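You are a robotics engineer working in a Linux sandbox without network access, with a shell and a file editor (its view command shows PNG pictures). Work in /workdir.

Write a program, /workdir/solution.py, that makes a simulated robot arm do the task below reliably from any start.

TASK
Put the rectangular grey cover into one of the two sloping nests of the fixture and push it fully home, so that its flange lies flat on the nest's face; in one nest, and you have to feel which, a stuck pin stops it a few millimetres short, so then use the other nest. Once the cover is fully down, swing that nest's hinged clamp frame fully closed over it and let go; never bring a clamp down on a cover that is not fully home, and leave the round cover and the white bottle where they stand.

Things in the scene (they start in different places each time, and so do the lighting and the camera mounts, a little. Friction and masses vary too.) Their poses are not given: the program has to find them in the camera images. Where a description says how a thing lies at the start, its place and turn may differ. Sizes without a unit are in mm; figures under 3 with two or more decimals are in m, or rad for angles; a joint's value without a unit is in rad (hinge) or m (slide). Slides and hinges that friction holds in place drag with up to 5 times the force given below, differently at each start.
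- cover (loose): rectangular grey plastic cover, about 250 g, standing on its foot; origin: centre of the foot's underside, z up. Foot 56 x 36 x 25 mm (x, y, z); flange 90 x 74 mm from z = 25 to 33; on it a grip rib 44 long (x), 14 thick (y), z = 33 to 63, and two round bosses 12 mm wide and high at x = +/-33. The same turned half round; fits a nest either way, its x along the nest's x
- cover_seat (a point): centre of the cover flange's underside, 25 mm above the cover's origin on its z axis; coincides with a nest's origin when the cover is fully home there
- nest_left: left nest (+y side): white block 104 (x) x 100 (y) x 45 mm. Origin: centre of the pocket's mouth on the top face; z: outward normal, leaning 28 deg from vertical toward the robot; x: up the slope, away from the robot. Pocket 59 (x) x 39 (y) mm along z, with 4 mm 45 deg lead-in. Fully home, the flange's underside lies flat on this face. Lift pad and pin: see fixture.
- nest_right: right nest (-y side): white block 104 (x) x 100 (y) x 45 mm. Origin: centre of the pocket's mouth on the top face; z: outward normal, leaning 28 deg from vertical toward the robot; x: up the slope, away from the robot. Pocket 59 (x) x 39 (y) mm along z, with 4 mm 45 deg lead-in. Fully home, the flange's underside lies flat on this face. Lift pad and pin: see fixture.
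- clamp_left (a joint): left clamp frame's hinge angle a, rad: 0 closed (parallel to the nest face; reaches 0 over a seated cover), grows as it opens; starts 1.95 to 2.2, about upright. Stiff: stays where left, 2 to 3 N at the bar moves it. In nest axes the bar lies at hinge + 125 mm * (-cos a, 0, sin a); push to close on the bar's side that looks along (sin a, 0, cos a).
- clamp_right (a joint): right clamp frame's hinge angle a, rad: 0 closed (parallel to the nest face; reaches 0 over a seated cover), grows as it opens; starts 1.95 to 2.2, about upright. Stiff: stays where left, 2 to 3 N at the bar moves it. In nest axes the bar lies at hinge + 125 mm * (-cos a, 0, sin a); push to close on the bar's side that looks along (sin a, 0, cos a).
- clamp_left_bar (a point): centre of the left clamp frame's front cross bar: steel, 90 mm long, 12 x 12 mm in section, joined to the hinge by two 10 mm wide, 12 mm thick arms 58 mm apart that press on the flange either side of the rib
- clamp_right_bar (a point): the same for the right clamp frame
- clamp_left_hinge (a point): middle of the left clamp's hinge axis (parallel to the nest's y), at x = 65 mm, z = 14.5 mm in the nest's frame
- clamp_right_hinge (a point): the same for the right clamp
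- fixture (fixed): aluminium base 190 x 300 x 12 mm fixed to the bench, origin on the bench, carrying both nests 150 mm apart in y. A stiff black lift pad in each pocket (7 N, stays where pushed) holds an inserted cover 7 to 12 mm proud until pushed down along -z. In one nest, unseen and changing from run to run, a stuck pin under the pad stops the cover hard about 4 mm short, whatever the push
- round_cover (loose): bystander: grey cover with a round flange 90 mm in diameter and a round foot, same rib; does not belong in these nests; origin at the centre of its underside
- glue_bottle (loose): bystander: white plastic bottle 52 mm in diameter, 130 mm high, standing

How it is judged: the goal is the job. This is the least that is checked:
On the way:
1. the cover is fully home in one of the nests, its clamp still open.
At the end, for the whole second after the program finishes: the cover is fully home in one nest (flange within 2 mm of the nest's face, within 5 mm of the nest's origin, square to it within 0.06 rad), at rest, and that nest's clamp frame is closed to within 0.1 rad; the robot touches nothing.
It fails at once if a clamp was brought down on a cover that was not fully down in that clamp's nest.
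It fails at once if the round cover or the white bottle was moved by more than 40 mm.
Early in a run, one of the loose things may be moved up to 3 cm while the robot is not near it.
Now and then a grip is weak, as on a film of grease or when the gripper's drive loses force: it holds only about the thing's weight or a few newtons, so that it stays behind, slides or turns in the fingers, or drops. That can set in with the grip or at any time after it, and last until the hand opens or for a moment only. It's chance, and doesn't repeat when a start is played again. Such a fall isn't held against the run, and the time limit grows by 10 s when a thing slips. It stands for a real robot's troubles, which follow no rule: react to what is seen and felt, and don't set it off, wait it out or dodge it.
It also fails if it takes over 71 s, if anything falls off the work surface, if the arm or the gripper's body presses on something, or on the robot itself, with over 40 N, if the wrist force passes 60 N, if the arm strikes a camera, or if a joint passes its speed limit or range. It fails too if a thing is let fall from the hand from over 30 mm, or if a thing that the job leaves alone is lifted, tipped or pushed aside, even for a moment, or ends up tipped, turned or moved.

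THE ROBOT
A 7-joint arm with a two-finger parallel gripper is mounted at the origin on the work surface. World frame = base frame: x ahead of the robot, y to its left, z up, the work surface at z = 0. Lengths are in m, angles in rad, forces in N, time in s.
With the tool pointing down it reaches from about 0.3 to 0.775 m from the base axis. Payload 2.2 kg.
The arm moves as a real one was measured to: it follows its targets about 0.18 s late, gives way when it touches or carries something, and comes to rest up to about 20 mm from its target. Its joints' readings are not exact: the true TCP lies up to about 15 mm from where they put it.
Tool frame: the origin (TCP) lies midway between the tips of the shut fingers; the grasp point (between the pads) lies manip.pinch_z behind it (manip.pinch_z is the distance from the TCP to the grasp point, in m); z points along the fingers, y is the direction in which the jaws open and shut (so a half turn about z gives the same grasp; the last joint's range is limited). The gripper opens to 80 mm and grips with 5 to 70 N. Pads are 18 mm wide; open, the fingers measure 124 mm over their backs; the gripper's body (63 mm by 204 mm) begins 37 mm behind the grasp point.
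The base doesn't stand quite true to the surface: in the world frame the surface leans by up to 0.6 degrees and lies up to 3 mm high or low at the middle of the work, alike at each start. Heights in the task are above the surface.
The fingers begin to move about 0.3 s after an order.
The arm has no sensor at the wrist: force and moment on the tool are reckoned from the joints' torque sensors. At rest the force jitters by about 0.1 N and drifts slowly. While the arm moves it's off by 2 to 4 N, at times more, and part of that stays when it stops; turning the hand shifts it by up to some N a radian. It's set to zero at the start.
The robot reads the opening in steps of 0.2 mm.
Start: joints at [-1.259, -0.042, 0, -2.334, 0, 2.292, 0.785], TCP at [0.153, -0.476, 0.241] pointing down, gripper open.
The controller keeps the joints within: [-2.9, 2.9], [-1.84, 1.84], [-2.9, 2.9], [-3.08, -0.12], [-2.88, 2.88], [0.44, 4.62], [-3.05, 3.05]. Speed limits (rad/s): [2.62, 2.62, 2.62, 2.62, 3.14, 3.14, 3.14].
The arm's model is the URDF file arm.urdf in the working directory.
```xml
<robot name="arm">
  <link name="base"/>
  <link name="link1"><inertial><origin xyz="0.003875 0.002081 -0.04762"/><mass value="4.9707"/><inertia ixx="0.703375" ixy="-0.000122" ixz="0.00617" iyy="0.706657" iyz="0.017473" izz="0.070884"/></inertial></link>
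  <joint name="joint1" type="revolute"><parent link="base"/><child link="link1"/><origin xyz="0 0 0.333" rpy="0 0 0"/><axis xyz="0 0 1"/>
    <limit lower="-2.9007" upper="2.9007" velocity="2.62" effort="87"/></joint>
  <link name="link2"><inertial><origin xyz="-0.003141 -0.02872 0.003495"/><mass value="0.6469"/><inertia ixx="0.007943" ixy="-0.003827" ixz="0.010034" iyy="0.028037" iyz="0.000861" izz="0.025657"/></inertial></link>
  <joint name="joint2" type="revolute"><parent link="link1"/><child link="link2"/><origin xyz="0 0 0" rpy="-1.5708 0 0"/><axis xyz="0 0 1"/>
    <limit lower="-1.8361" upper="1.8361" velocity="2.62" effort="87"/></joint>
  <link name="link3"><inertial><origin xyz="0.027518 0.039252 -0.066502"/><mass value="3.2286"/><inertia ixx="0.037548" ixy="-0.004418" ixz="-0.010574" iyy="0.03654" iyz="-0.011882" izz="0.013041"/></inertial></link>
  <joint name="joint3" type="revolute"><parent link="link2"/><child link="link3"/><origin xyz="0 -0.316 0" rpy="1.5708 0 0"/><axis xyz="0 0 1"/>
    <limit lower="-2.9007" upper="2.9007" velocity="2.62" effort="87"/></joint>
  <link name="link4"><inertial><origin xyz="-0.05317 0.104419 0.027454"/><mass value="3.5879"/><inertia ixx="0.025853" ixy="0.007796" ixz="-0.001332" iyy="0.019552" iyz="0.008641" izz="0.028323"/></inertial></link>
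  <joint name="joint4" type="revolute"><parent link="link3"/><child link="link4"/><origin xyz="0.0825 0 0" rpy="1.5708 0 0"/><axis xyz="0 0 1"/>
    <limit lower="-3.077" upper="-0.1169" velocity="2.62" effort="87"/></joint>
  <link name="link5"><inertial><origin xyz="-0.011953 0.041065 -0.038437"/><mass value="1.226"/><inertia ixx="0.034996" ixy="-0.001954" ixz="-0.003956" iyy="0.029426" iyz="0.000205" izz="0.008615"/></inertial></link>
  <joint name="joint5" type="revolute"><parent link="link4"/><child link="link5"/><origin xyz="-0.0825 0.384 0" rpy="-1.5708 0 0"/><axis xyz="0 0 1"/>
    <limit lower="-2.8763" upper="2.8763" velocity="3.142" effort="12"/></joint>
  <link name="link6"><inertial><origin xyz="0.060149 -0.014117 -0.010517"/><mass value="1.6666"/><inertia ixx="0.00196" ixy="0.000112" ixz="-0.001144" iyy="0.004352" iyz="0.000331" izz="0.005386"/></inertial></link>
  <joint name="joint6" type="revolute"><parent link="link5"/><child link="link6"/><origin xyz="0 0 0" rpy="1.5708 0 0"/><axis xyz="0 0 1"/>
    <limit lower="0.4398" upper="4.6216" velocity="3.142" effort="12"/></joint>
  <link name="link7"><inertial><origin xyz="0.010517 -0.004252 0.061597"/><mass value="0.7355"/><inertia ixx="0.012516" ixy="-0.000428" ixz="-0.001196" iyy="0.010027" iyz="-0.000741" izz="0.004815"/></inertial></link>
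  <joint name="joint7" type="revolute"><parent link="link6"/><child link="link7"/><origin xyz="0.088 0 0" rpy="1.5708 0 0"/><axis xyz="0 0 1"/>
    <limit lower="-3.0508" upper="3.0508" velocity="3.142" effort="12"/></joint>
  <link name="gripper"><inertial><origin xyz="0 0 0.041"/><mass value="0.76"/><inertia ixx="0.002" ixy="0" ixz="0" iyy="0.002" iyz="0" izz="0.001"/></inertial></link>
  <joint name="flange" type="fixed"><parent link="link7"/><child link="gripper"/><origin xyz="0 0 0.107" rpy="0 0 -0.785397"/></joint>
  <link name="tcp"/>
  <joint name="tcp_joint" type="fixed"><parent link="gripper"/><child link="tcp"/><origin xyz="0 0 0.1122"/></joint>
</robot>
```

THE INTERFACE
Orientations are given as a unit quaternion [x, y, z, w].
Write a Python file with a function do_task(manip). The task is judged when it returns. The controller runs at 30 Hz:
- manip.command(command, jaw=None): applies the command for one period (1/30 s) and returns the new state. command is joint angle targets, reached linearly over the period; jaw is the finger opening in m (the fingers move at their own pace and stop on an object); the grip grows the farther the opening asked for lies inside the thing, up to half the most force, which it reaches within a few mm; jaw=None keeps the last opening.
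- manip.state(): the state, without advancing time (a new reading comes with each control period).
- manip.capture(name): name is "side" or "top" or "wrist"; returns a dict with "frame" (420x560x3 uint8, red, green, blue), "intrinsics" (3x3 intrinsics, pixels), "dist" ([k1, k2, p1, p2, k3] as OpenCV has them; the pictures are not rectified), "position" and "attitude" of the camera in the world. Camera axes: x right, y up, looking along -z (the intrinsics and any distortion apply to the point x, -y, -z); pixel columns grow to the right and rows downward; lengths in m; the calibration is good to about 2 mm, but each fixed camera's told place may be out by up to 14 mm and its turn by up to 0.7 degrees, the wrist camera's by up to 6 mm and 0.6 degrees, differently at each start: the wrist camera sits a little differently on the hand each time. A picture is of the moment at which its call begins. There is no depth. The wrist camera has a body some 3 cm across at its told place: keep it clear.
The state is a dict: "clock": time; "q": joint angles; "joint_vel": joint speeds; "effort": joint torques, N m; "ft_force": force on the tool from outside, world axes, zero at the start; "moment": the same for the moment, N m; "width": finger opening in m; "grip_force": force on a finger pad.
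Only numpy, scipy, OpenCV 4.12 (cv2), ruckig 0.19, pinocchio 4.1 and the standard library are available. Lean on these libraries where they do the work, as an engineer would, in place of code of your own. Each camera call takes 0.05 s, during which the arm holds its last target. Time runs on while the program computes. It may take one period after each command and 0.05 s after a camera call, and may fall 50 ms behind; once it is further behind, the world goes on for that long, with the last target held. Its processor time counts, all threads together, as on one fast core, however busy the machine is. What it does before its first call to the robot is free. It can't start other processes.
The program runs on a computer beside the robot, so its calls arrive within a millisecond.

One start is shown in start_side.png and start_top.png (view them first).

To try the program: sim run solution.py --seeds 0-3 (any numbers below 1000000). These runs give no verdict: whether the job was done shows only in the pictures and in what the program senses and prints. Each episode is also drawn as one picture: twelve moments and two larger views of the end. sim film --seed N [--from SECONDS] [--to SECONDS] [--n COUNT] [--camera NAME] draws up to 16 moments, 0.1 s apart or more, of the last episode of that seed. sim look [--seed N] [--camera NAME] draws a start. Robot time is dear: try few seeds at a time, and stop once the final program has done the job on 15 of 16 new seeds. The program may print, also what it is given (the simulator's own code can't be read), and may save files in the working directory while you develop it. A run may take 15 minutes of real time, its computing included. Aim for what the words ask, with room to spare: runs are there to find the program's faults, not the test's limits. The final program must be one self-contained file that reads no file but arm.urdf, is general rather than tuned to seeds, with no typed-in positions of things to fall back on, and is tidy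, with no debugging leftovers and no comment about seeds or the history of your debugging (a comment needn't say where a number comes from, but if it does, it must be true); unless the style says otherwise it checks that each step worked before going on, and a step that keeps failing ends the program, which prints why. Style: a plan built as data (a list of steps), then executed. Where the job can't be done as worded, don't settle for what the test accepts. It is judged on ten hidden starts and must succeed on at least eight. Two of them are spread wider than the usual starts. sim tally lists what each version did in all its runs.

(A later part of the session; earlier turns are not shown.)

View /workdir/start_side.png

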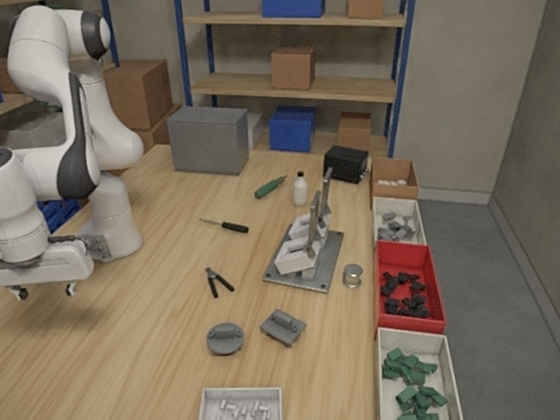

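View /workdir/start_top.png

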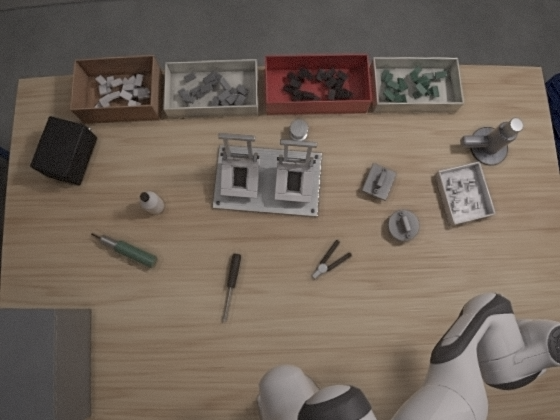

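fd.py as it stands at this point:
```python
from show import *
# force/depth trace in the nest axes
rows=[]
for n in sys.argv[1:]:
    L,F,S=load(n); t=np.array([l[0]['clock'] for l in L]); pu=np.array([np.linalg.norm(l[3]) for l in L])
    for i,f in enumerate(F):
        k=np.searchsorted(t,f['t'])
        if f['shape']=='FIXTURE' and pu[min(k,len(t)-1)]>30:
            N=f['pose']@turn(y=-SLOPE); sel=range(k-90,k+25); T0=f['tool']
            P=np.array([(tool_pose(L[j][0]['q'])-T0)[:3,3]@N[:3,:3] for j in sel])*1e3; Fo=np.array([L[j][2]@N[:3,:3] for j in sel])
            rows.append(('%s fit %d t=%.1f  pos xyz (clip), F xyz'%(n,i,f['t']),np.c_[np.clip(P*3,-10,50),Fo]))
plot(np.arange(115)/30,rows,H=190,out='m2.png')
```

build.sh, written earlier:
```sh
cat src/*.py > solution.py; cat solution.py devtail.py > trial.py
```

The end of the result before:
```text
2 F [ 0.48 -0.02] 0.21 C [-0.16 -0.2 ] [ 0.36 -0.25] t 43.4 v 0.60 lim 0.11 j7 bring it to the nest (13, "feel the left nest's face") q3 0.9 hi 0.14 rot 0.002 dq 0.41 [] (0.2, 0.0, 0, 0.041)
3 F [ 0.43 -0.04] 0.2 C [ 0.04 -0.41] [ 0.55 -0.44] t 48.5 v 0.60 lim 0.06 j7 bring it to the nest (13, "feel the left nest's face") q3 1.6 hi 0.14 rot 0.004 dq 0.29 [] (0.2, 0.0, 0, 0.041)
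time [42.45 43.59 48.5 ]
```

```bash
cd /workdir && sim run solution.py --seeds 100-103 2>&1 | tail -130
```

```text
seed 100: ran (41.47 s, 0.48 s of it while the program computed)
  peaks (forces smoothed over 0.04 s; joint_speed as a share of its limit): {'wrist_N': 44.5, 'joint_speed': 0.56}
  printed:
      0.0 s  survey the bench
      0.0 s  measure the fixture
      2.6 s  feel the left nest's face
      6.7 s  measure the left nest
      6.8 s  feel the right nest's face
     10.9 s  measure the right nest
     11.0 s  find the cover
     13.4 s  reach for the cover
     15.7 s  grip the cover
     16.4 s  lift the cover
     18.4 s  bring it to the nest
     20.4 s  line it up
     22.4 s  insert it
     24.4 s  push it home
     26.9 s    the right nest stops the flange -0.1 mm above its face
     26.9 s  check that it is home
     27.8 s  pull the clamp over
     33.5 s  press the clamp shut
     39.2 s  check the clamp
     40.1 s    the bar was felt -1.5 mm above its closed place
     40.1 s  done
seed 101: ran (56.35 s, 0.95 s of it while the program computed)
  peaks (forces smoothed over 0.04 s; joint_speed as a share of its limit): {'wrist_N': 44.67, 'joint_speed': 0.6}
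  printed:
      0.0 s  survey the bench
      0.0 s  measure the fixture
      3.2 s  feel the left nest's face
      7.3 s  measure the left nest
      7.4 s  feel the right nest's face
     11.4 s  measure the right nest
     11.6 s  find the cover
     13.6 s  reach for the cover
     15.9 s  grip the cover
     16.6 s  lift the cover
     18.0 s    the cover does not come along properly
     18.0 s  find the cover
     20.3 s  reach for the cover
     22.7 s  grip the cover
     23.4 s  lift the cover
     25.4 s  bring it to the nest
     27.2 s  line it up
     28.7 s  insert it
     30.4 s  push it home
     33.0 s    the right nest stops the flange 9.7 mm above its face
     33.0 s    the cover does not go home in this nest
     33.0 s  grip the cover
     33.6 s  lift the cover
     34.9 s  bring it to the nest
     36.1 s  line it up
     36.9 s  insert it
     38.9 s  push it home
     41.5 s    the left nest stops the flange -0.3 mm above its face
     41.5 s  check that it is home
     42.4 s  pull the clamp over
     48.1 s  press the clamp shut
     54.0 s  check the clamp
     54.9 s    the bar was felt -0.1 mm above its closed place
     54.9 s  done
seed 102: ran (47.24 s, 0.74 s of it while the program computed)
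  peaks (forces smoothed over 0.04 s; joint_speed as a share of its limit): {'wrist_N': 44.97, 'joint_speed': 0.58}
  printed:
      0.0 s  survey the bench
      0.0 s  measure the fixture
      2.8 s  feel the left nest's face
      6.5 s  measure the left nest
      6.7 s  feel the right nest's face
     10.6 s  measure the right nest
     10.7 s  find the cover
     12.2 s  reach for the cover
     14.8 s  grip the cover
     15.6 s  lift the cover
     17.2 s  bring it to the nest
     18.6 s  line it up
     20.6 s  insert it
     22.3 s  push it home
     24.9 s    the right nest stops the flange 3.5 mm above its face
     24.9 s    the cover does not go home in this nest
     24.9 s  grip the cover
     25.5 s  lift the cover
     26.8 s  bring it to the nest
     27.9 s  line it up
     29.0 s  insert it
     30.9 s  push it home
     33.3 s    the left nest stops the flange -0.6 mm above its face
     33.3 s  check that it is home
     34.3 s  pull the clamp over
     40.0 s  press the clamp shut
     45.0 s  check the clamp
     45.9 s    the bar was felt -1.4 mm above its closed place
     45.9 s  done
seed 103: ran (38.63 s, 0.72 s of it while the program computed)
  peaks (forces smoothed over 0.04 s; joint_speed as a share of its limit): {'wrist_N': 44.47, 'joint_speed': 0.61}
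  printed:
      0.0 s  survey the bench
      0.0 s  measure the fixture
      3.1 s  feel the left nest's face
      7.1 s  measure the left nest
      7.2 s  feel the right nest's face
     11.3 s  measure the right nest
     11.4 s  find the cover
     12.9 s  reach for the cover
     15.2 s  grip the cover
     16.0 s  lift the cover
     18.0 s  bring it to the nest
     19.1 s  line it up
     20.0 s  insert it
     21.9 s  push it home
     24.5 s    the right nest stops the flange -0.3 mm above its face
     24.5 s  check that it is home
     25.4 s  pull the clamp over
     31.3 s  press the clamp shut
     36.4 s  check the clamp
     37.3 s    the bar was felt -0.3 mm above its closed place
     37.3 s  done
seed 100 drawn, picture: /workdir/pics/film_36_100.png
seed 101 drawn, picture: /workdir/pics/film_36_101.png
seed 102 drawn, picture: /workdir/pics/film_36_102.png
seed 103 drawn, picture: /workdir/pics/film_36_103.png
4 run
```

View /workdir/pics/film_36_101.png

```bash
cd /workdir && sim film --seed 101 --from 28.5 --to 34 --n 12 --camera wrist
```

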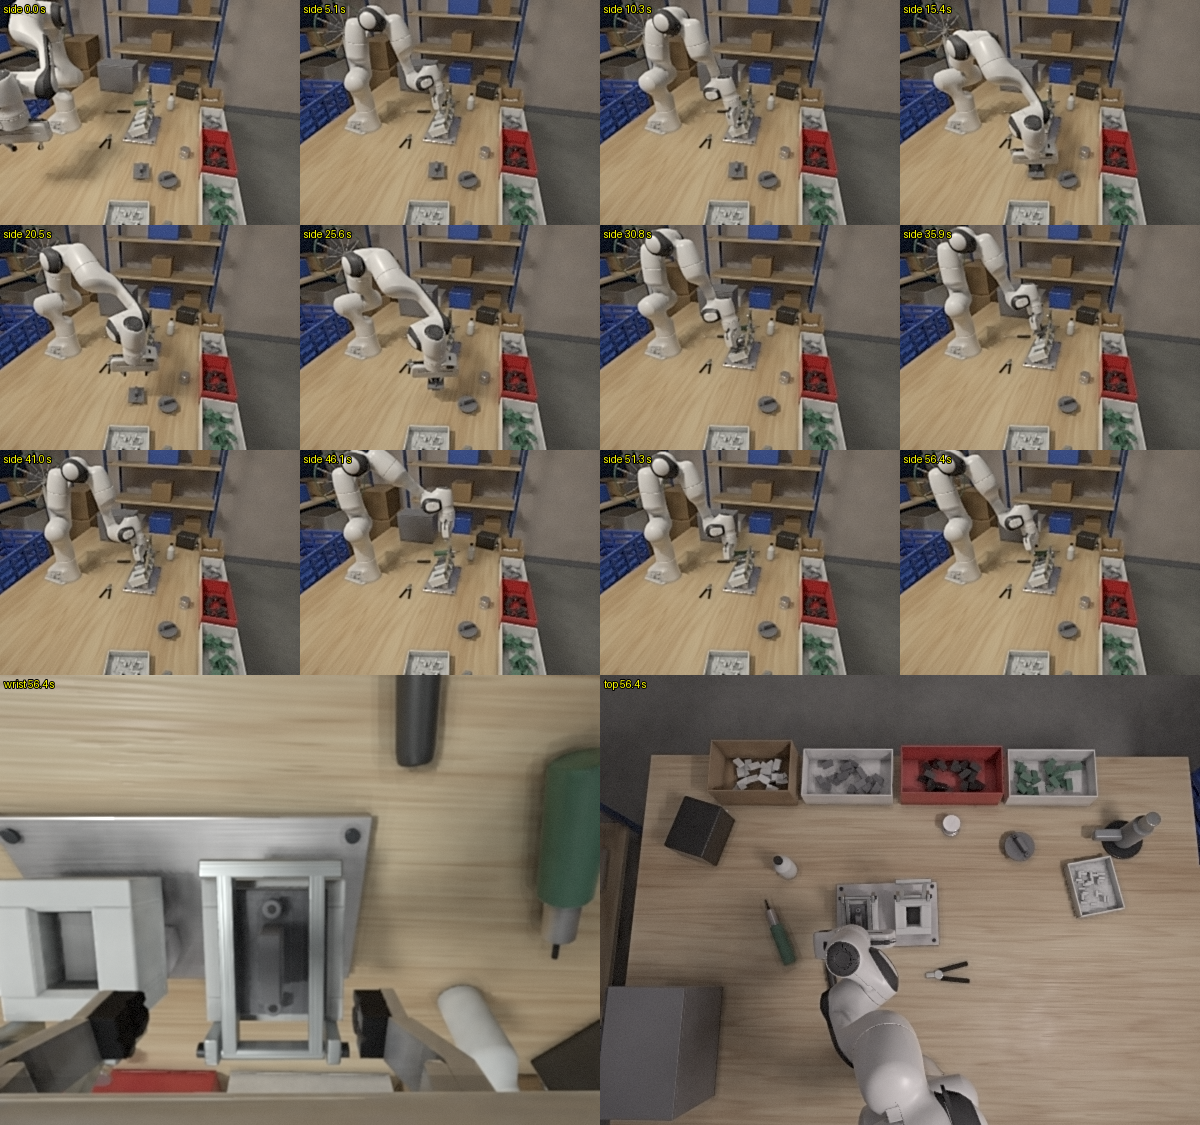

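```text
picture: /workdir/pics/part_1_101.png
```

View /workdir/pics/part_1_101.png

```bash
cd /workdir && ls -lt d/r_*.pkl | head -14; cat drag.py; cat show.py
```

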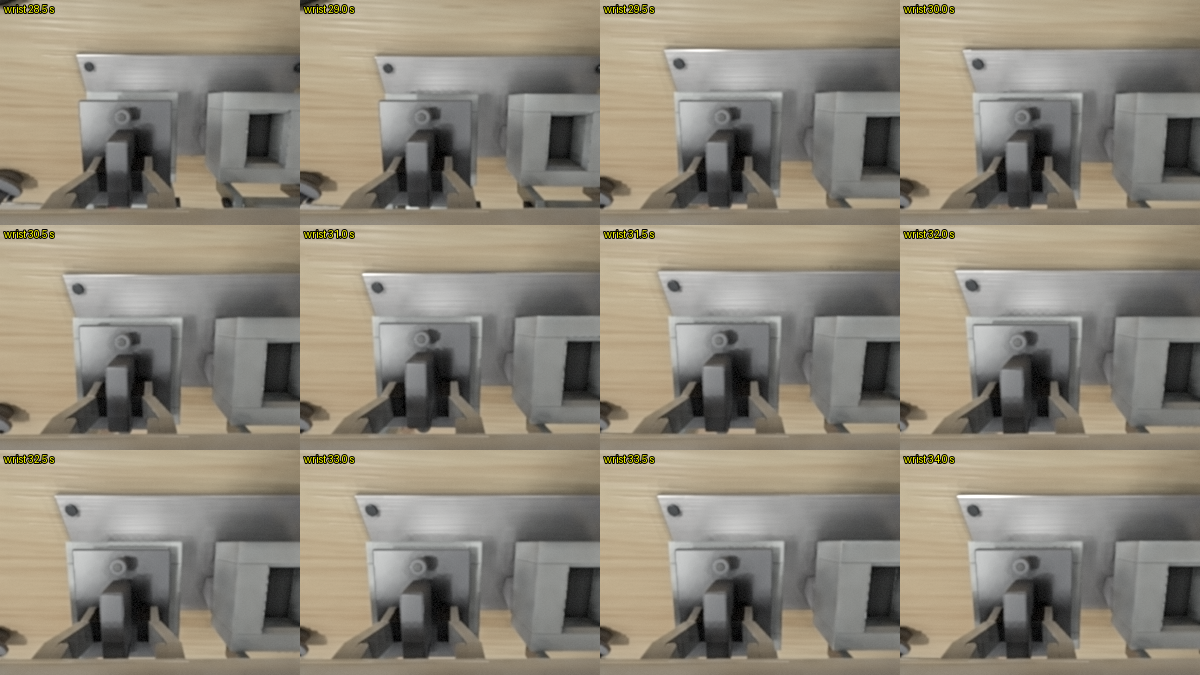

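```text
-rw-r--r-- 1 agent agent  9355402 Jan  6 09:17 d/r_22a0c.pkl
-rw-r--r-- 1 agent agent  7828052 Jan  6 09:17 d/r_f56b2.pkl
-rw-r--r-- 1 agent agent  7805863 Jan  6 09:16 d/r_0d6f2.pkl
-rw-r--r-- 1 agent agent  7811410 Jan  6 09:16 d/r_14d8f.pkl
-rw-r--r-- 1 agent agent  7789335 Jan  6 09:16 d/r_4cc8c.pkl
-rw-r--r-- 1 agent agent  7787120 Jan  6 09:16 d/r_6853f.pkl
-rw-r--r-- 1 agent agent 15309320 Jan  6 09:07 d/r_2004c.pkl
-rw-r--r-- 1 agent agent 10835902 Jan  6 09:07 d/r_ccffe.pkl
-rw-r--r-- 1 agent agent  9046857 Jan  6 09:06 d/r_fb8c3.pkl
-rw-r--r-- 1 agent agent  8311979 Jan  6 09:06 d/r_1d8fc.pkl
-rw-r--r-- 1 agent agent  5222027 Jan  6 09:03 d/r_300a5.pkl
-rw-r--r-- 1 agent agent  5191106 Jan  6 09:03 d/r_e9819.pkl
-rw-r--r-- 1 agent agent  5187886 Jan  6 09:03 d/r_27641.pkl
-rw-r--r-- 1 agent agent  5195614 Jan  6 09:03 d/r_34d8a.pkl
from show import *
import os
for p in sorted(glob.glob('d/r_*'),key=os.path.getmtime)[-int(sys.argv[1]):]:
    L,F,S=pickle.load(open(p,'rb')); FF=[f for f in F if f['shape']=='FIXTURE']; Fx=FF[0]['pose']
    P=np.array([tool_pose(l[0]['q'])[:3,3] for l in L]); Fo=np.array([l[2] for l in L]); w=np.array([l[0]['width'] for l in L]); v=np.gradient(P,axis=0)*30
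    n=(Fx@turn(y=-SLOPE))[:3,2]; o=[]
    for side in SIDES:
        l=apply(inv(Fx@nest_frame(side)),P); k=(abs(l[:,1])<.02)&(abs(l[:,0])<.02)&(l[:,2]<.03)&(w<.025)&(w>.01)&(v@n<-.012)&(Fo@n>4)
        if k.sum()>2: o.append('%s pad %.0f'%(side,np.median(Fo[k]@n)))
    k=(w<.003)&(np.linalg.norm(v,axis=1)>.04)&(np.linalg.norm([l[3] for l in L],axis=1)>1)
    print(p,o,'clamp %.0f'%np.median(np.linalg.norm(Fo[k],axis=1)) if k.sum() else '')
from dev import *
import sys
from plot import plot
def load(n): return pickle.load(open(f'd/r_{n}.pkl','rb'))
def mkview(f): return View(f['shot'],f['tool'],fingers(f['width'],4),375) if f['tool'] is not None else View(f['shot'])
if __name__=='__main__':
  L,F,S=load(sys.argv[1])
  if sys.argv[2]=='fits':
    ims={}
    for i,f in enumerate(F):
        if len(sys.argv)>3 and str(i) not in sys.argv[3:]: continue
        ims.setdefault(f['t'],[mkview(f),[],[]]); ims[f['t']][1].append((globals()[f['shape']],f['pose'],[Box(*b) for b in f['others']])); ims[f['t']][2].append(i)
    z=1 if len(ims)>4 else 1.6
    o=[cv2.putText(draw(v,it,z),'%.1f %s'%(t,ii),(5,20),0,.6,(0,0,255),2) for t,(v,it,ii) in ims.items()]
    mont(o,3 if z==1 else 2)
  else:
    a,b=map(float,sys.argv[3:5]) if len(sys.argv)>3 else (0,99); L=[l for l in L if a<l[0]['clock']<b]
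    t=[l[0]['clock'] for l in L]; P=[tool_pose(l[0]['q']) for l in L]; R=[tool_pose(l[1]) for l in L]
    E=np.array([offset(R[max(0,i-3)],P[i]) for i in range(len(L))])
    plot(t,[('pos mm',np.array([p[:3,3]-P[0][:3,3] for p in P])*1e3),('err mm tool',E[:,:3]*1e3),('err rad',E[:,3:]),('force',[l[2] for l in L]),('push',[l[3] for l in L]),('bias',[l[4] for l in L]),('q',[l[0]['q'] for l in L]),('width, grip',[(l[0]['width']*1e3,l[0]['grip_force']) for l in L])],H=150,out='m2.png')
```

```bash
cd /workdir && sim run trial.py --seeds 101 2>&1 | grep -v "  fit" | tail -42; cat > fd.py <<'E'
from show import *
import os
ims=[]
for p in sorted(glob.glob('d/r_*'),key=os.path.getmtime)[-int(sys.argv[1]):]:
    L,F,S=pickle.load(open(p,'rb')); FF=[f for f in F if f['shape']=='FIXTURE']; Fx=FF[2]['pose']
    P=np.array([apply(tool_pose(l[0]['q']),TIP_EDGE) for l in L]); Fo=np.array([l[2] for l in L]); w=np.array([l[0]['width'] for l in L]); t=np.array([l[0]['clock'] for l in L])
    n=(Fx@turn(y=-SLOPE))[:3,2]
    for side in SIDES:
        l=apply(inv(Fx@nest_frame(side)),P); k=(abs(l[:,1])<.02)&(abs(l[:,0])<.025)&(l[:,2]<.034)&(w<.025)&(w>.01)
        if k.sum()>2:
            print(p,side); print(' '.join('%.1f/%.0f%s'%(l[i,2]*1e3,Fo[i]@n,'o' if w[i]>.018 else '') for i in np.nonzero(k)[0][::3]))
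E
python fd.py 8
```

```text
seed 101: ran (49.23 s, 0.63 s of it while the program computed)
  peaks (forces smoothed over 0.04 s; joint_speed as a share of its limit): {'wrist_N': 45.25, 'joint_speed': 0.6}
  printed:
      0.0 s  survey the bench
      0.0 s  measure the fixture
      2.9 s  feel the left nest's face
      6.9 s  measure the left nest
      7.1 s  feel the right nest's face
     11.1 s  measure the right nest
     11.2 s  find the cover
     13.3 s  reach for the cover
     15.6 s  grip the cover
     16.4 s  lift the cover
     18.5 s  bring it to the nest
     20.2 s  line it up
     21.7 s  insert it
     23.4 s  push it home
     26.0 s    the right nest stops the flange 9.7 mm above its face
     26.0 s    the cover does not go home in this nest
     26.0 s  grip the cover
     26.7 s  lift the cover
     28.0 s  bring it to the nest
     29.1 s  line it up
     29.9 s  insert it
     31.9 s  push it home
     34.4 s    the left nest stops the flange -0.2 mm above its face
     34.4 s  check that it is home
     35.4 s  pull the clamp over
     41.1 s  press the clamp shut
     46.8 s  check the clamp
     47.8 s    the bar was felt -0.2 mm above its closed place
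     47.8 s  done
    log 80a83
seed 101 drawn, picture: /workdir/pics/film_37_101.png
1 run
Traceback (most recent call last):
  File "/workdir/fd.py", line 6, in <module>
    P=np.array([apply(tool_pose(l[0]['q']),TIP_EDGE) for l in L]); Fo=np.array([l[2] for l in L]); w=np.array([l[0]['width'] for l in L]); t=np.array([l[0]['clock'] for l in L])
                                           ^^^^^^^^
NameError: name 'TIP_EDGE' is not defined
```

```bash
cd /workdir && sed -i 's/^import os/import os; TIP_EDGE=(-.009,0,0)/' fd.py; python fd.py 7
```

```text
d/r_6853f.pkl right
33.3/-1 28.7/-1 24.3/-1 21.8/-1 21.5/-1 21.1/-1 20.2/5 19.4/6 16.1/6 12.8/25 12.8/23 12.8/22 12.9/21 13.0/12 13.1/4 13.1/3 13.1/3 13.3/2o 13.6/2o 13.8/1o 14.2/1o 14.2/1o 14.2/1o 13.0/2o 10.1/1o 6.3/2o 2.3/4o 2.0/15o 2.2/11o 2.2/9o 2.0/12o 1.8/17o 1.7/22o 1.5/27o 1.4/33o 1.3/39o 1.2/43o 1.2/46o 1.2/45o 1.6/34o 1.9/21o 2.3/10o 2.9/4o 6.5/1o
d/r_4cc8c.pkl right
33.3/1 28.3/-0 23.7/0 21.5/4 21.5/4 21.5/4 21.3/7 20.6/8 18.4/9 14.8/8 11.9/25 11.9/22 11.9/22 11.9/21 12.0/13 12.1/6 12.1/5 12.1/5 12.2/4o 12.3/4o 12.5/3o 12.9/4o 13.0/4o 12.8/4o 11.5/4o 9.2/11o 9.3/18o 9.4/11o 9.3/13o 9.2/17o 9.0/21o 8.9/26o 8.8/31o 8.7/37o 8.6/42o 8.6/45o 8.6/47o 8.8/41o 9.1/28o 9.4/16o 9.7/7o 12.1/3o
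d/r_14d8f.pkl right
33.0/0 28.9/-0 25.0/-1 24.0/6 24.0/4 23.9/5 23.7/7 22.6/7 20.2/7 16.8/8 13.0/8 12.3/26 12.3/22 12.3/22 12.3/19 12.4/8 12.5/5 12.5/5 12.5/3 12.5/2o 12.5/3o 13.1/2o 13.5/1o 13.4/1o 12.7/2o 11.8/15o 11.8/18o 12.0/10o 11.9/10o 11.8/13o 11.7/17o 11.6/22o 11.5/28o 11.5/33o 11.4/39o 11.3/43o 11.3/46o 11.3/46o 11.5/37o 11.7/25o 12.0/11o 12.8/4o 16.8/1o
d/r_0d6f2.pkl right
33.3/1 29.5/1 25.0/0 22.3/2 22.3/4 22.2/5 22.0/8 21.0/8 18.5/9 14.8/9 12.6/19 12.6/23 12.6/23 12.6/21 12.8/10 12.9/4 12.9/4 12.9/3 12.9/2o 12.9/2o 13.1/3o 13.2/2o 13.1/3o 12.4/2o 9.8/3o 6.2/7o 6.0/16o 6.2/11o 6.1/10o 5.9/14o 5.8/18o 5.6/23o 5.5/28o 5.4/34o 5.3/40o 5.2/44o 5.2/46o 5.4/44o 5.7/30o 6.1/17o 6.4/8o 7.7/3o 12.7/1o
d/r_f56b2.pkl right
32.8/0 28.1/2 24.4/2 19.8/-0 16.7/4 16.6/6 16.6/5 16.5/7 16.2/7 15.0/7 12.7/8 9.4/9 5.7/9 4.9/29 4.9/26 4.9/25 5.0/19 5.3/12 5.4/7 5.4/7 5.5/7 5.5/5o 5.5/6o 6.0/3o 6.8/2o 6.9/2o 6.9/2o 6.0/2o 5.2/16o 5.3/15o 5.3/12o 5.3/13o 5.2/16o 5.1/20o 5.0/25o 4.9/31o 4.8/37o 4.8/42o 4.7/45o 4.7/46o 4.8/42o 5.0/30o 5.3/16o 5.7/6o 7.9/1o
d/r_22a0c.pkl left
32.5/-0 28.5/1 24.0/-1 21.2/4 21.2/5 21.2/6 21.1/6 20.6/6 18.7/7 15.1/8 11.1/8 10.6/19 10.6/23 10.6/23 10.6/21 10.7/11 10.7/6 10.7/6 10.8/6 10.8/5o 10.8/5o 10.8/5o 10.6/7o 10.6/8o 10.6/7o 10.5/8o 10.3/13o 10.4/13o 10.4/11o 10.3/13o 10.2/17o 10.1/21o 10.0/26o 10.0/31o 9.9/37o 9.8/42o 9.8/45o 9.8/46o 9.9/41o 10.1/29o 10.4/15o 10.7/6o 12.9/1o
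d/r_22a0c.pkl right
33.8/0 29.0/-1 24.6/-1 22.1/-0 22.0/4 22.0/4 21.9/6 21.2/9 21.2/18 21.2/18 21.3/15 21.4/6 21.4/5 21.4/5 21.4/1o 21.4/1o 21.4/1o 21.3/1o 21.3/1o 21.3/2o 21.2/2o 20.4/9o 20.4/13o 20.5/11o 20.5/10o 20.3/13o 20.2/17o 20.1/21o 20.0/26o 19.9/32o 19.8/37o 19.8/42o 19.7/45o 19.7/46o 19.9/41o 20.1/29o 20.4/15o 20.6/8o 20.6/8o 20.6/7o 20.8/4 20.8/4 20.8/4 20.8/-0 21.0/-2 22.4/-4 25.5/-5 28.0/-4 28.5/-5 28.9/-5 29.6/-5
d/r_80a83.pkl left
32.7/1 27.6/-0 22.5/0 17.7/0 14.2/3 14.0/6 14.0/5 14.0/5 13.7/7 12.6/7 9.8/7 6.0/11 5.0/19 5.0/19 5.0/19 5.1/18 5.4/12 5.6/6 5.6/6 5.6/4 5.6/4o 5.6/4o 5.9/3o 6.7/1o 7.1/1o 6.9/1o 6.7/2o 5.2/4o 5.0/15o 5.1/11o 5.1/11o 4.9/13o 4.8/17o 4.7/21o 4.6/27o 4.5/33o 4.4/38o 4.4/43o 4.3/46o 4.3/46o 4.6/37o 4.8/25o 5.1/13o 5.7/6o 8.8/1o
d/r_80a83.pkl right
32.8/-0 29.1/2 24.9/0 21.5/0 20.6/4 20.6/5 20.5/6 20.4/10 20.3/14 20.2/16 20.2/18 20.2/18 20.5/10 20.6/6 20.6/6 20.6/3 20.6/2o 20.6/1o 21.2/1o 22.0/2o 22.0/2o 21.6/2o 19.6/2o 16.0/4o 15.6/23o 15.8/12o 15.8/10o 15.7/13o 15.6/17o 15.5/21o 15.4/27o 15.3/32o 15.2/38o 15.2/43o 15.2/45o 15.2/47o 15.3/42o 15.5/29o 15.8/15o 15.9/8o 15.9/8o 15.9/7o 16.0/2 16.0/-0 16.0/-1 16.0/-0 16.1/-0 17.4/-0 20.4/-0 22.7/1 23.2/1 23.7/-0 24.6/-1 29.3/-1
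```

```bash
cd /workdir && cat > brief.sh <<'E'
grep -E "^seed|peaks|s    |Giving|done|Trace|Error|fail" | grep -v drawn
E
sim run solution.py --seeds 104-109 2>&1 | tee o1.txt | sh brief.sh; grep drawn o1.txt
```

```text
seed 104: ran (42.2 s, 1.05 s of it while the program computed)
  peaks (forces smoothed over 0.04 s; joint_speed as a share of its limit): {'wrist_N': 44.77, 'joint_speed': 0.59}
     27.9 s    the right nest stops the flange -0.5 mm above its face
     40.9 s    the bar was felt -0.9 mm above its closed place
     40.9 s  done
seed 105: ran (49.56 s, 1.02 s of it while the program computed)
  peaks (forces smoothed over 0.04 s; joint_speed as a share of its limit): {'wrist_N': 44.97, 'joint_speed': 0.59}
     26.4 s    the right nest stops the flange 9.9 mm above its face
     26.4 s    the cover does not go home in this nest
     35.2 s    the left nest stops the flange -0.4 mm above its face
     48.2 s    the bar was felt -0.3 mm above its closed place
     48.2 s  done
seed 106: ran (41.47 s, 0.98 s of it while the program computed)
  peaks (forces smoothed over 0.04 s; joint_speed as a share of its limit): {'wrist_N': 45.35, 'joint_speed': 0.6}
     26.6 s    the right nest stops the flange -0.2 mm above its face
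     40.1 s    the bar was felt -0.7 mm above its closed place
     40.1 s  done
seed 107: ran (49.36 s, 0.89 s of it while the program computed)
  peaks (forces smoothed over 0.04 s; joint_speed as a share of its limit): {'wrist_N': 45.47, 'joint_speed': 0.58}
     26.5 s    the right nest stops the flange 9.8 mm above its face
     26.5 s    the cover does not go home in this nest
     35.3 s    the left nest stops the flange -0.3 mm above its face
     48.0 s    the bar was felt -1.0 mm above its closed place
     48.0 s  done
seed 108: ran (48.27 s, 0.9 s of it while the program computed)
  peaks (forces smoothed over 0.04 s; joint_speed as a share of its limit): {'wrist_N': 45.04, 'joint_speed': 0.59}
     25.7 s    the right nest stops the flange 9.6 mm above its face
     25.7 s    the cover does not go home in this nest
     34.3 s    the left nest stops the flange -0.4 mm above its face
     46.9 s    the bar was felt -2.1 mm above its closed place
     46.9 s  done
seed 109: ran (39.65 s, 0.37 s of it while the program computed)
  peaks (forces smoothed over 0.04 s; joint_speed as a share of its limit): {'wrist_N': 44.28, 'joint_speed': 0.55}
     25.1 s    the right nest stops the flange -0.3 mm above its face
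     38.3 s    the bar was felt -0.6 mm above its closed place
     38.3 s  done
seed 104 drawn, picture: /workdir/pics/film_43_104.png
seed 105 drawn, picture: /workdir/pics/film_43_105.png
seed 106 drawn, picture: /workdir/pics/film_43_106.png
seed 107 drawn, picture: /workdir/pics/film_43_107.png
seed 108 drawn, picture: /workdir/pics/film_43_108.png
seed 109 drawn, picture: /workdir/pics/film_43_109.png
```

```bash
cd /workdir && sim run solution.py --seeds 110-115 2>&1 | tee o2.txt | sh brief.sh; cat > ends.py <<'E'
import cv2,glob,sys,os,numpy as np
a,b=map(int,sys.argv[1:3]); T=[]
for s in range(a,b+1):
    p=sorted(glob.glob(f'pics/film_*_{s}.png'),key=os.path.getmtime)[0]; im=cv2.imread(p)[675:]
    im=cv2.resize(im,None,fx=.66,fy=.66,interpolation=cv2.INTER_AREA); cv2.putText(im,str(s),(150,25),0,.8,(0,0,255),2); T.append(im)
cv2.imwrite(sys.argv[3],np.vstack([np.hstack(T[i:i+2]) for i in range(0,len(T),2)]))
E
python ends.py 100 107 e1.png; python ends.py 108 115 e2.png; sim tally | tail -4
```

```text
seed 110: ran (42.14 s, 1.72 s of it while the program computed)
  peaks (forces smoothed over 0.04 s; joint_speed as a share of its limit): {'wrist_N': 45.19, 'joint_speed': 0.59}
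     27.8 s    the right nest stops the flange -0.4 mm above its face
     40.8 s    the bar was felt -1.7 mm above its closed place
     40.8 s  done
seed 111: ran (41.26 s, 1.61 s of it while the program computed)
  peaks (forces smoothed over 0.04 s; joint_speed as a share of its limit): {'wrist_N': 44.61, 'joint_speed': 0.59}
     27.4 s    the right nest stops the flange -0.3 mm above its face
     39.9 s    the bar was felt -0.7 mm above its closed place
     39.9 s  done
seed 112: ran (40.72 s, 1.83 s of it while the program computed)
  peaks (forces smoothed over 0.04 s; joint_speed as a share of its limit): {'wrist_N': 44.54, 'joint_speed': 0.55}
     26.1 s    the right nest stops the flange -0.2 mm above its face
     39.4 s    the bar was felt -0.7 mm above its closed place
     39.4 s  done
seed 113: ran (51.75 s, 2.42 s of it while the program computed)
  peaks (forces smoothed over 0.04 s; joint_speed as a share of its limit): {'wrist_N': 45.24, 'joint_speed': 0.63}
     28.2 s    the right nest stops the flange 3.5 mm above its face
     28.2 s    the cover does not go home in this nest
     37.2 s    the left nest stops the flange -0.3 mm above its face
     50.4 s    the bar was felt -0.4 mm above its closed place
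     50.4 s  done
seed 114: ran (38.55 s, 0.33 s of it while the program computed)
  peaks (forces smoothed over 0.04 s; joint_speed as a share of its limit): {'wrist_N': 45.31, 'joint_speed': 0.58}
     24.2 s    the right nest stops the flange -0.4 mm above its face
     37.2 s    the bar was felt -2.8 mm above its closed place
     37.2 s  done
seed 115: ran (48.83 s, 0.73 s of it while the program computed)
  peaks (forces smoothed over 0.04 s; joint_speed as a share of its limit): {'wrist_N': 44.7, 'joint_speed': 0.64}
     26.1 s    the right nest stops the flange 3.7 mm above its face
     26.1 s    the cover does not go home in this nest
     34.8 s    the left nest stops the flange -0.2 mm above its face
     47.5 s    the bar was felt -1.4 mm above its closed place
     47.5 s  done
version 8, trial2.py: 4 runs, on seeds 11-14; peak wrist force 44 N, highest fall 50 mm, largest shift of a thing to be left alone 9 mm
version 9, trial.py: 6 runs, on seeds 21-22,26,35,37,41; peak wrist force 46 N, highest fall 0 mm, largest shift of a thing to be left alone 0 mm
version 10, solution.py as it stands: 16 runs, on seeds 100-115; peak wrist force 46 N, highest fall 0 mm, largest shift of a thing to be left alone 0 mm
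version 11, trial.py: 1 runs, on seeds 101; peak wrist force 45 N, highest fall 0 mm, largest shift of a thing to be left alone 0 mm
```

View /workdir/e1.png

View /workdir/e2.png

```bash
cd /workdir && grep -nE "seed|DEV|debug|TODO|pickle|open\(" solution.py; grep -n "^import\|^from" solution.py; cat src/*.py | cmp - solution.py; cat build.sh
```

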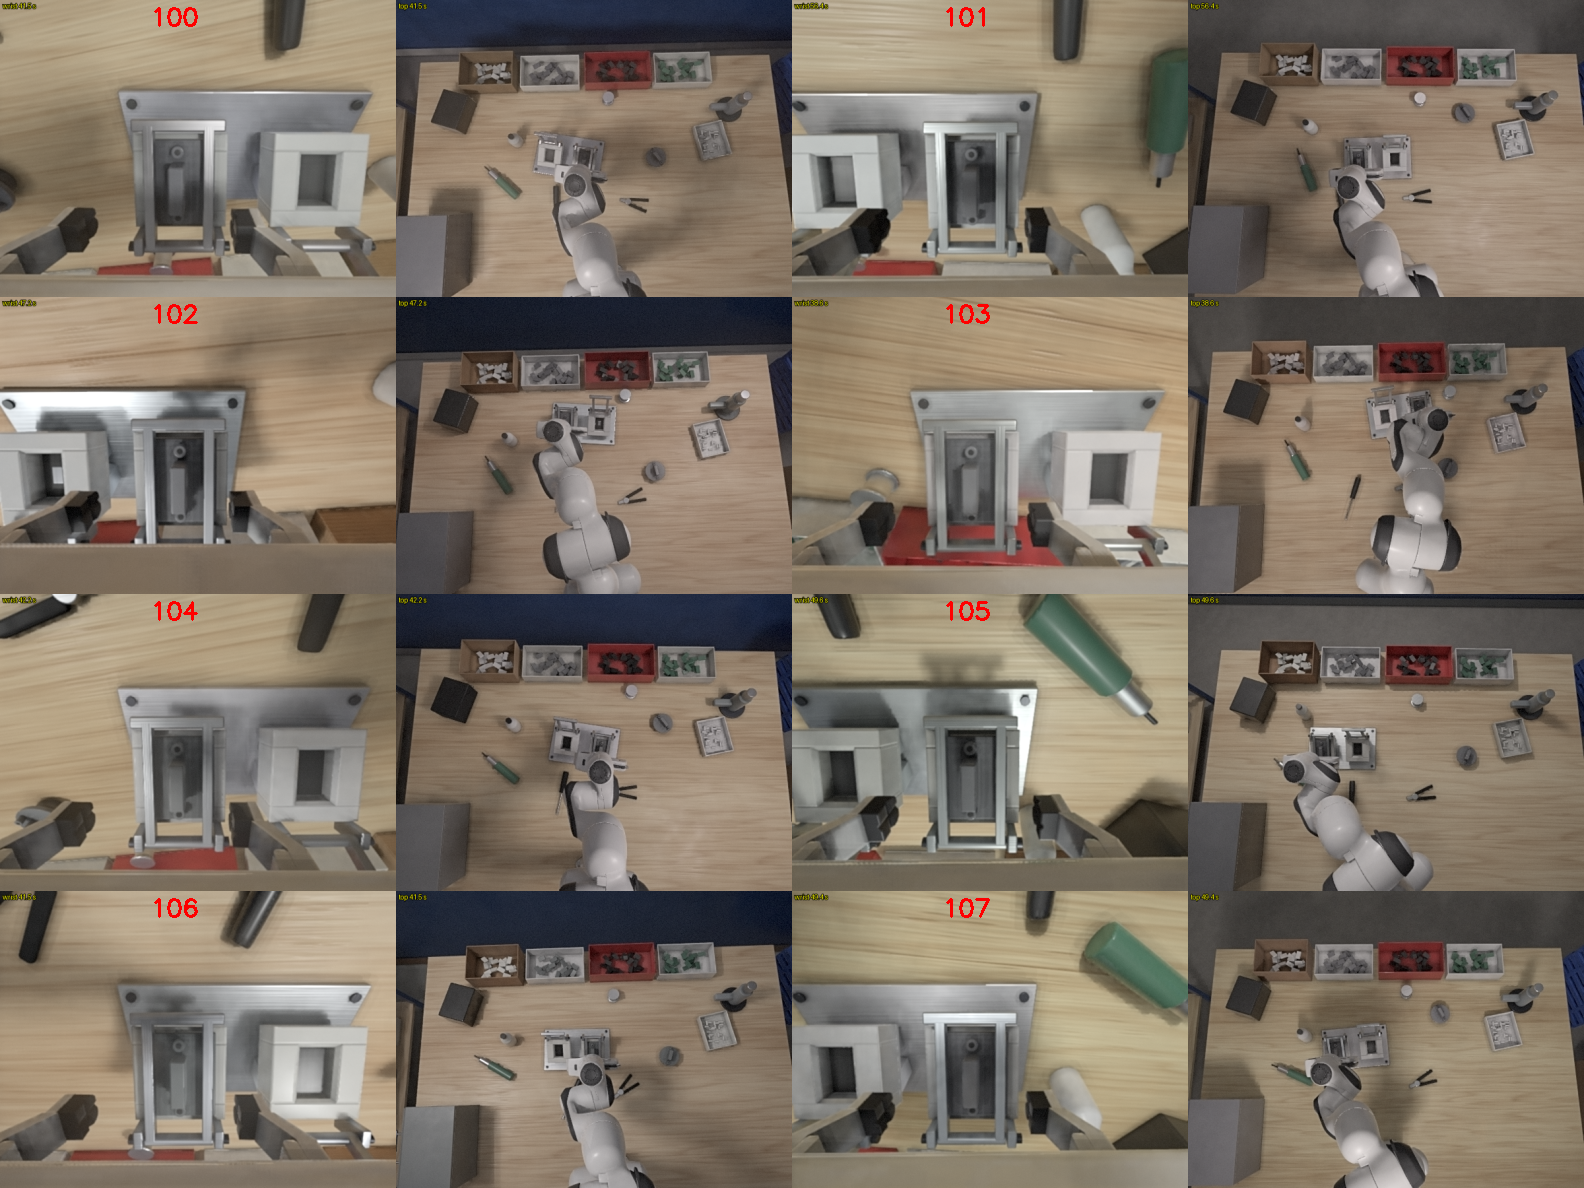

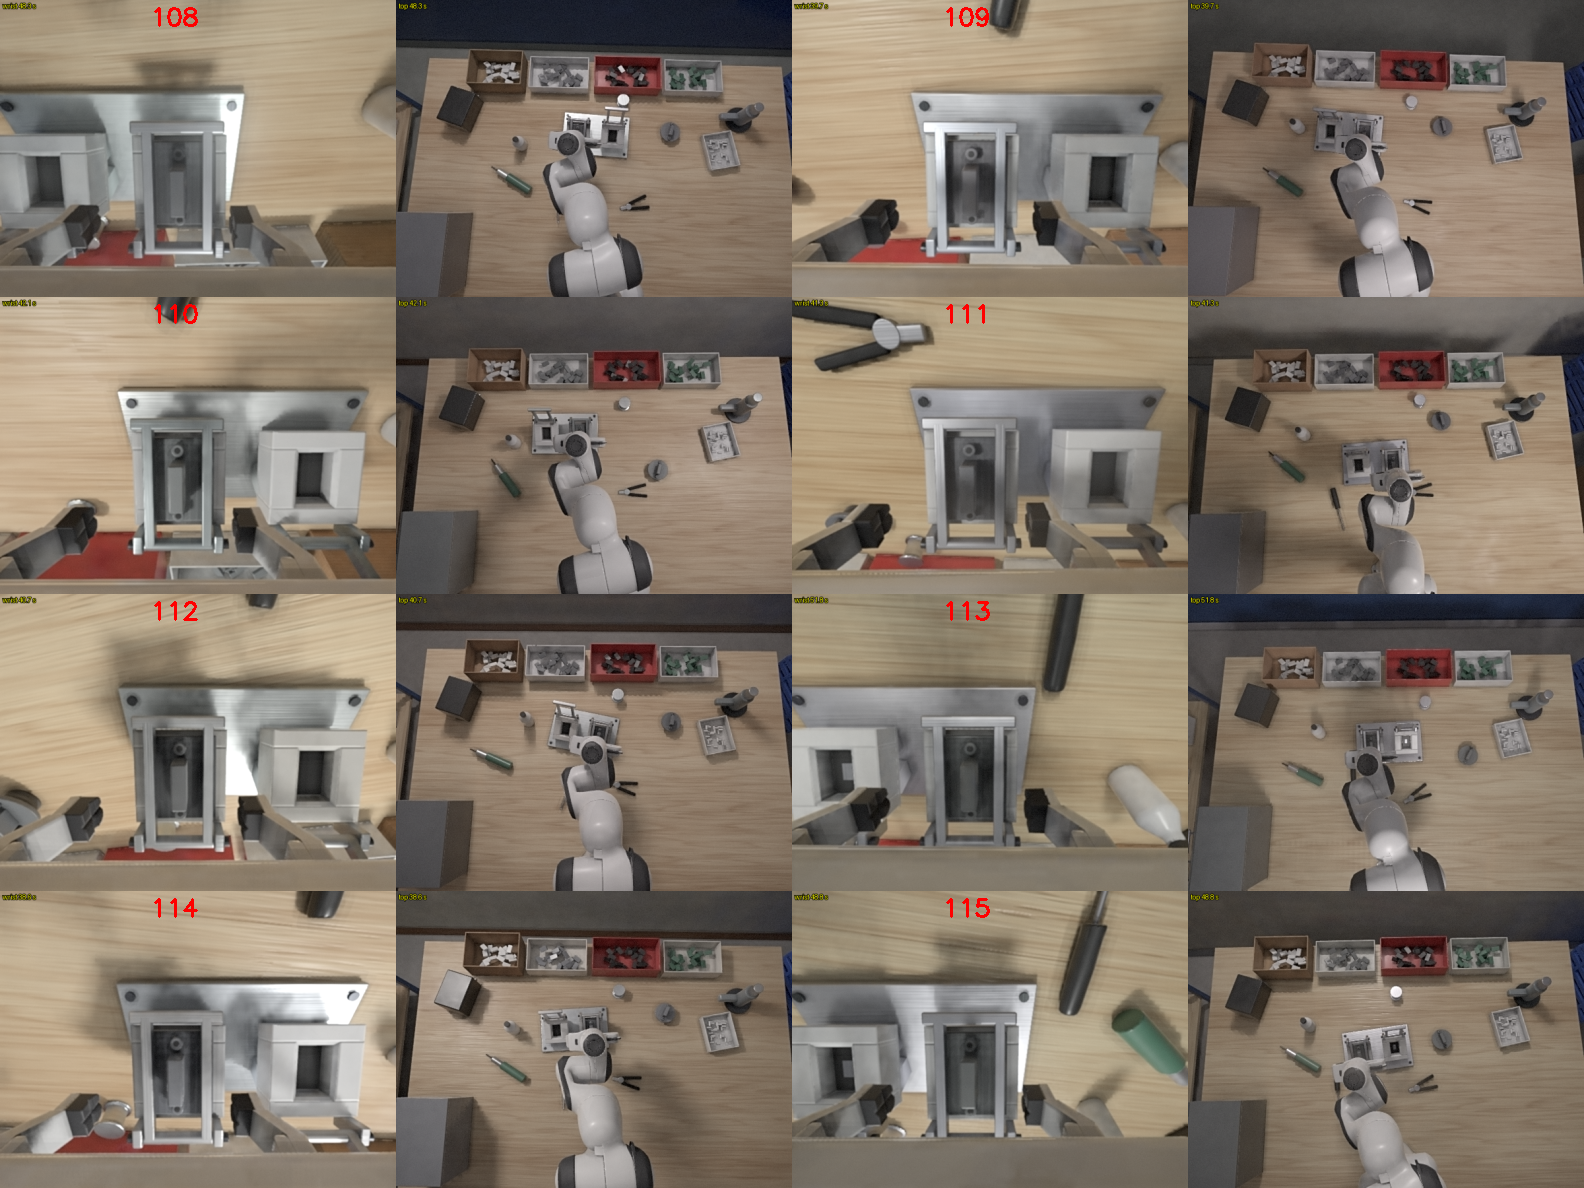

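```text
543:def solve_near(target, seed, turn_weight=0.15, tether=2e-5, rounds=20):
544:    """Joints close to seed that put the tool at target, and the error that is left (m)."""
546:    q, tether = seed, tether * SWIVEL_STIFFNESS
556:                               matrix.T @ error + tether * (seed - q) - barrier * near_limits(q))
8:from collections import deque
9:from dataclasses import dataclass
10:from functools import cached_property
12:import cv2
13:import numpy as np
14:import pinocchio as pin
15:import ruckig
16:from scipy.interpolate import BSpline, CubicSpline
17:from scipy.ndimage import maximum_filter1d, uniform_filter1d
18:from scipy.spatial.transform import Rotation
cat src/*.py > solution.py; cat solution.py devtail.py > trial.py
```

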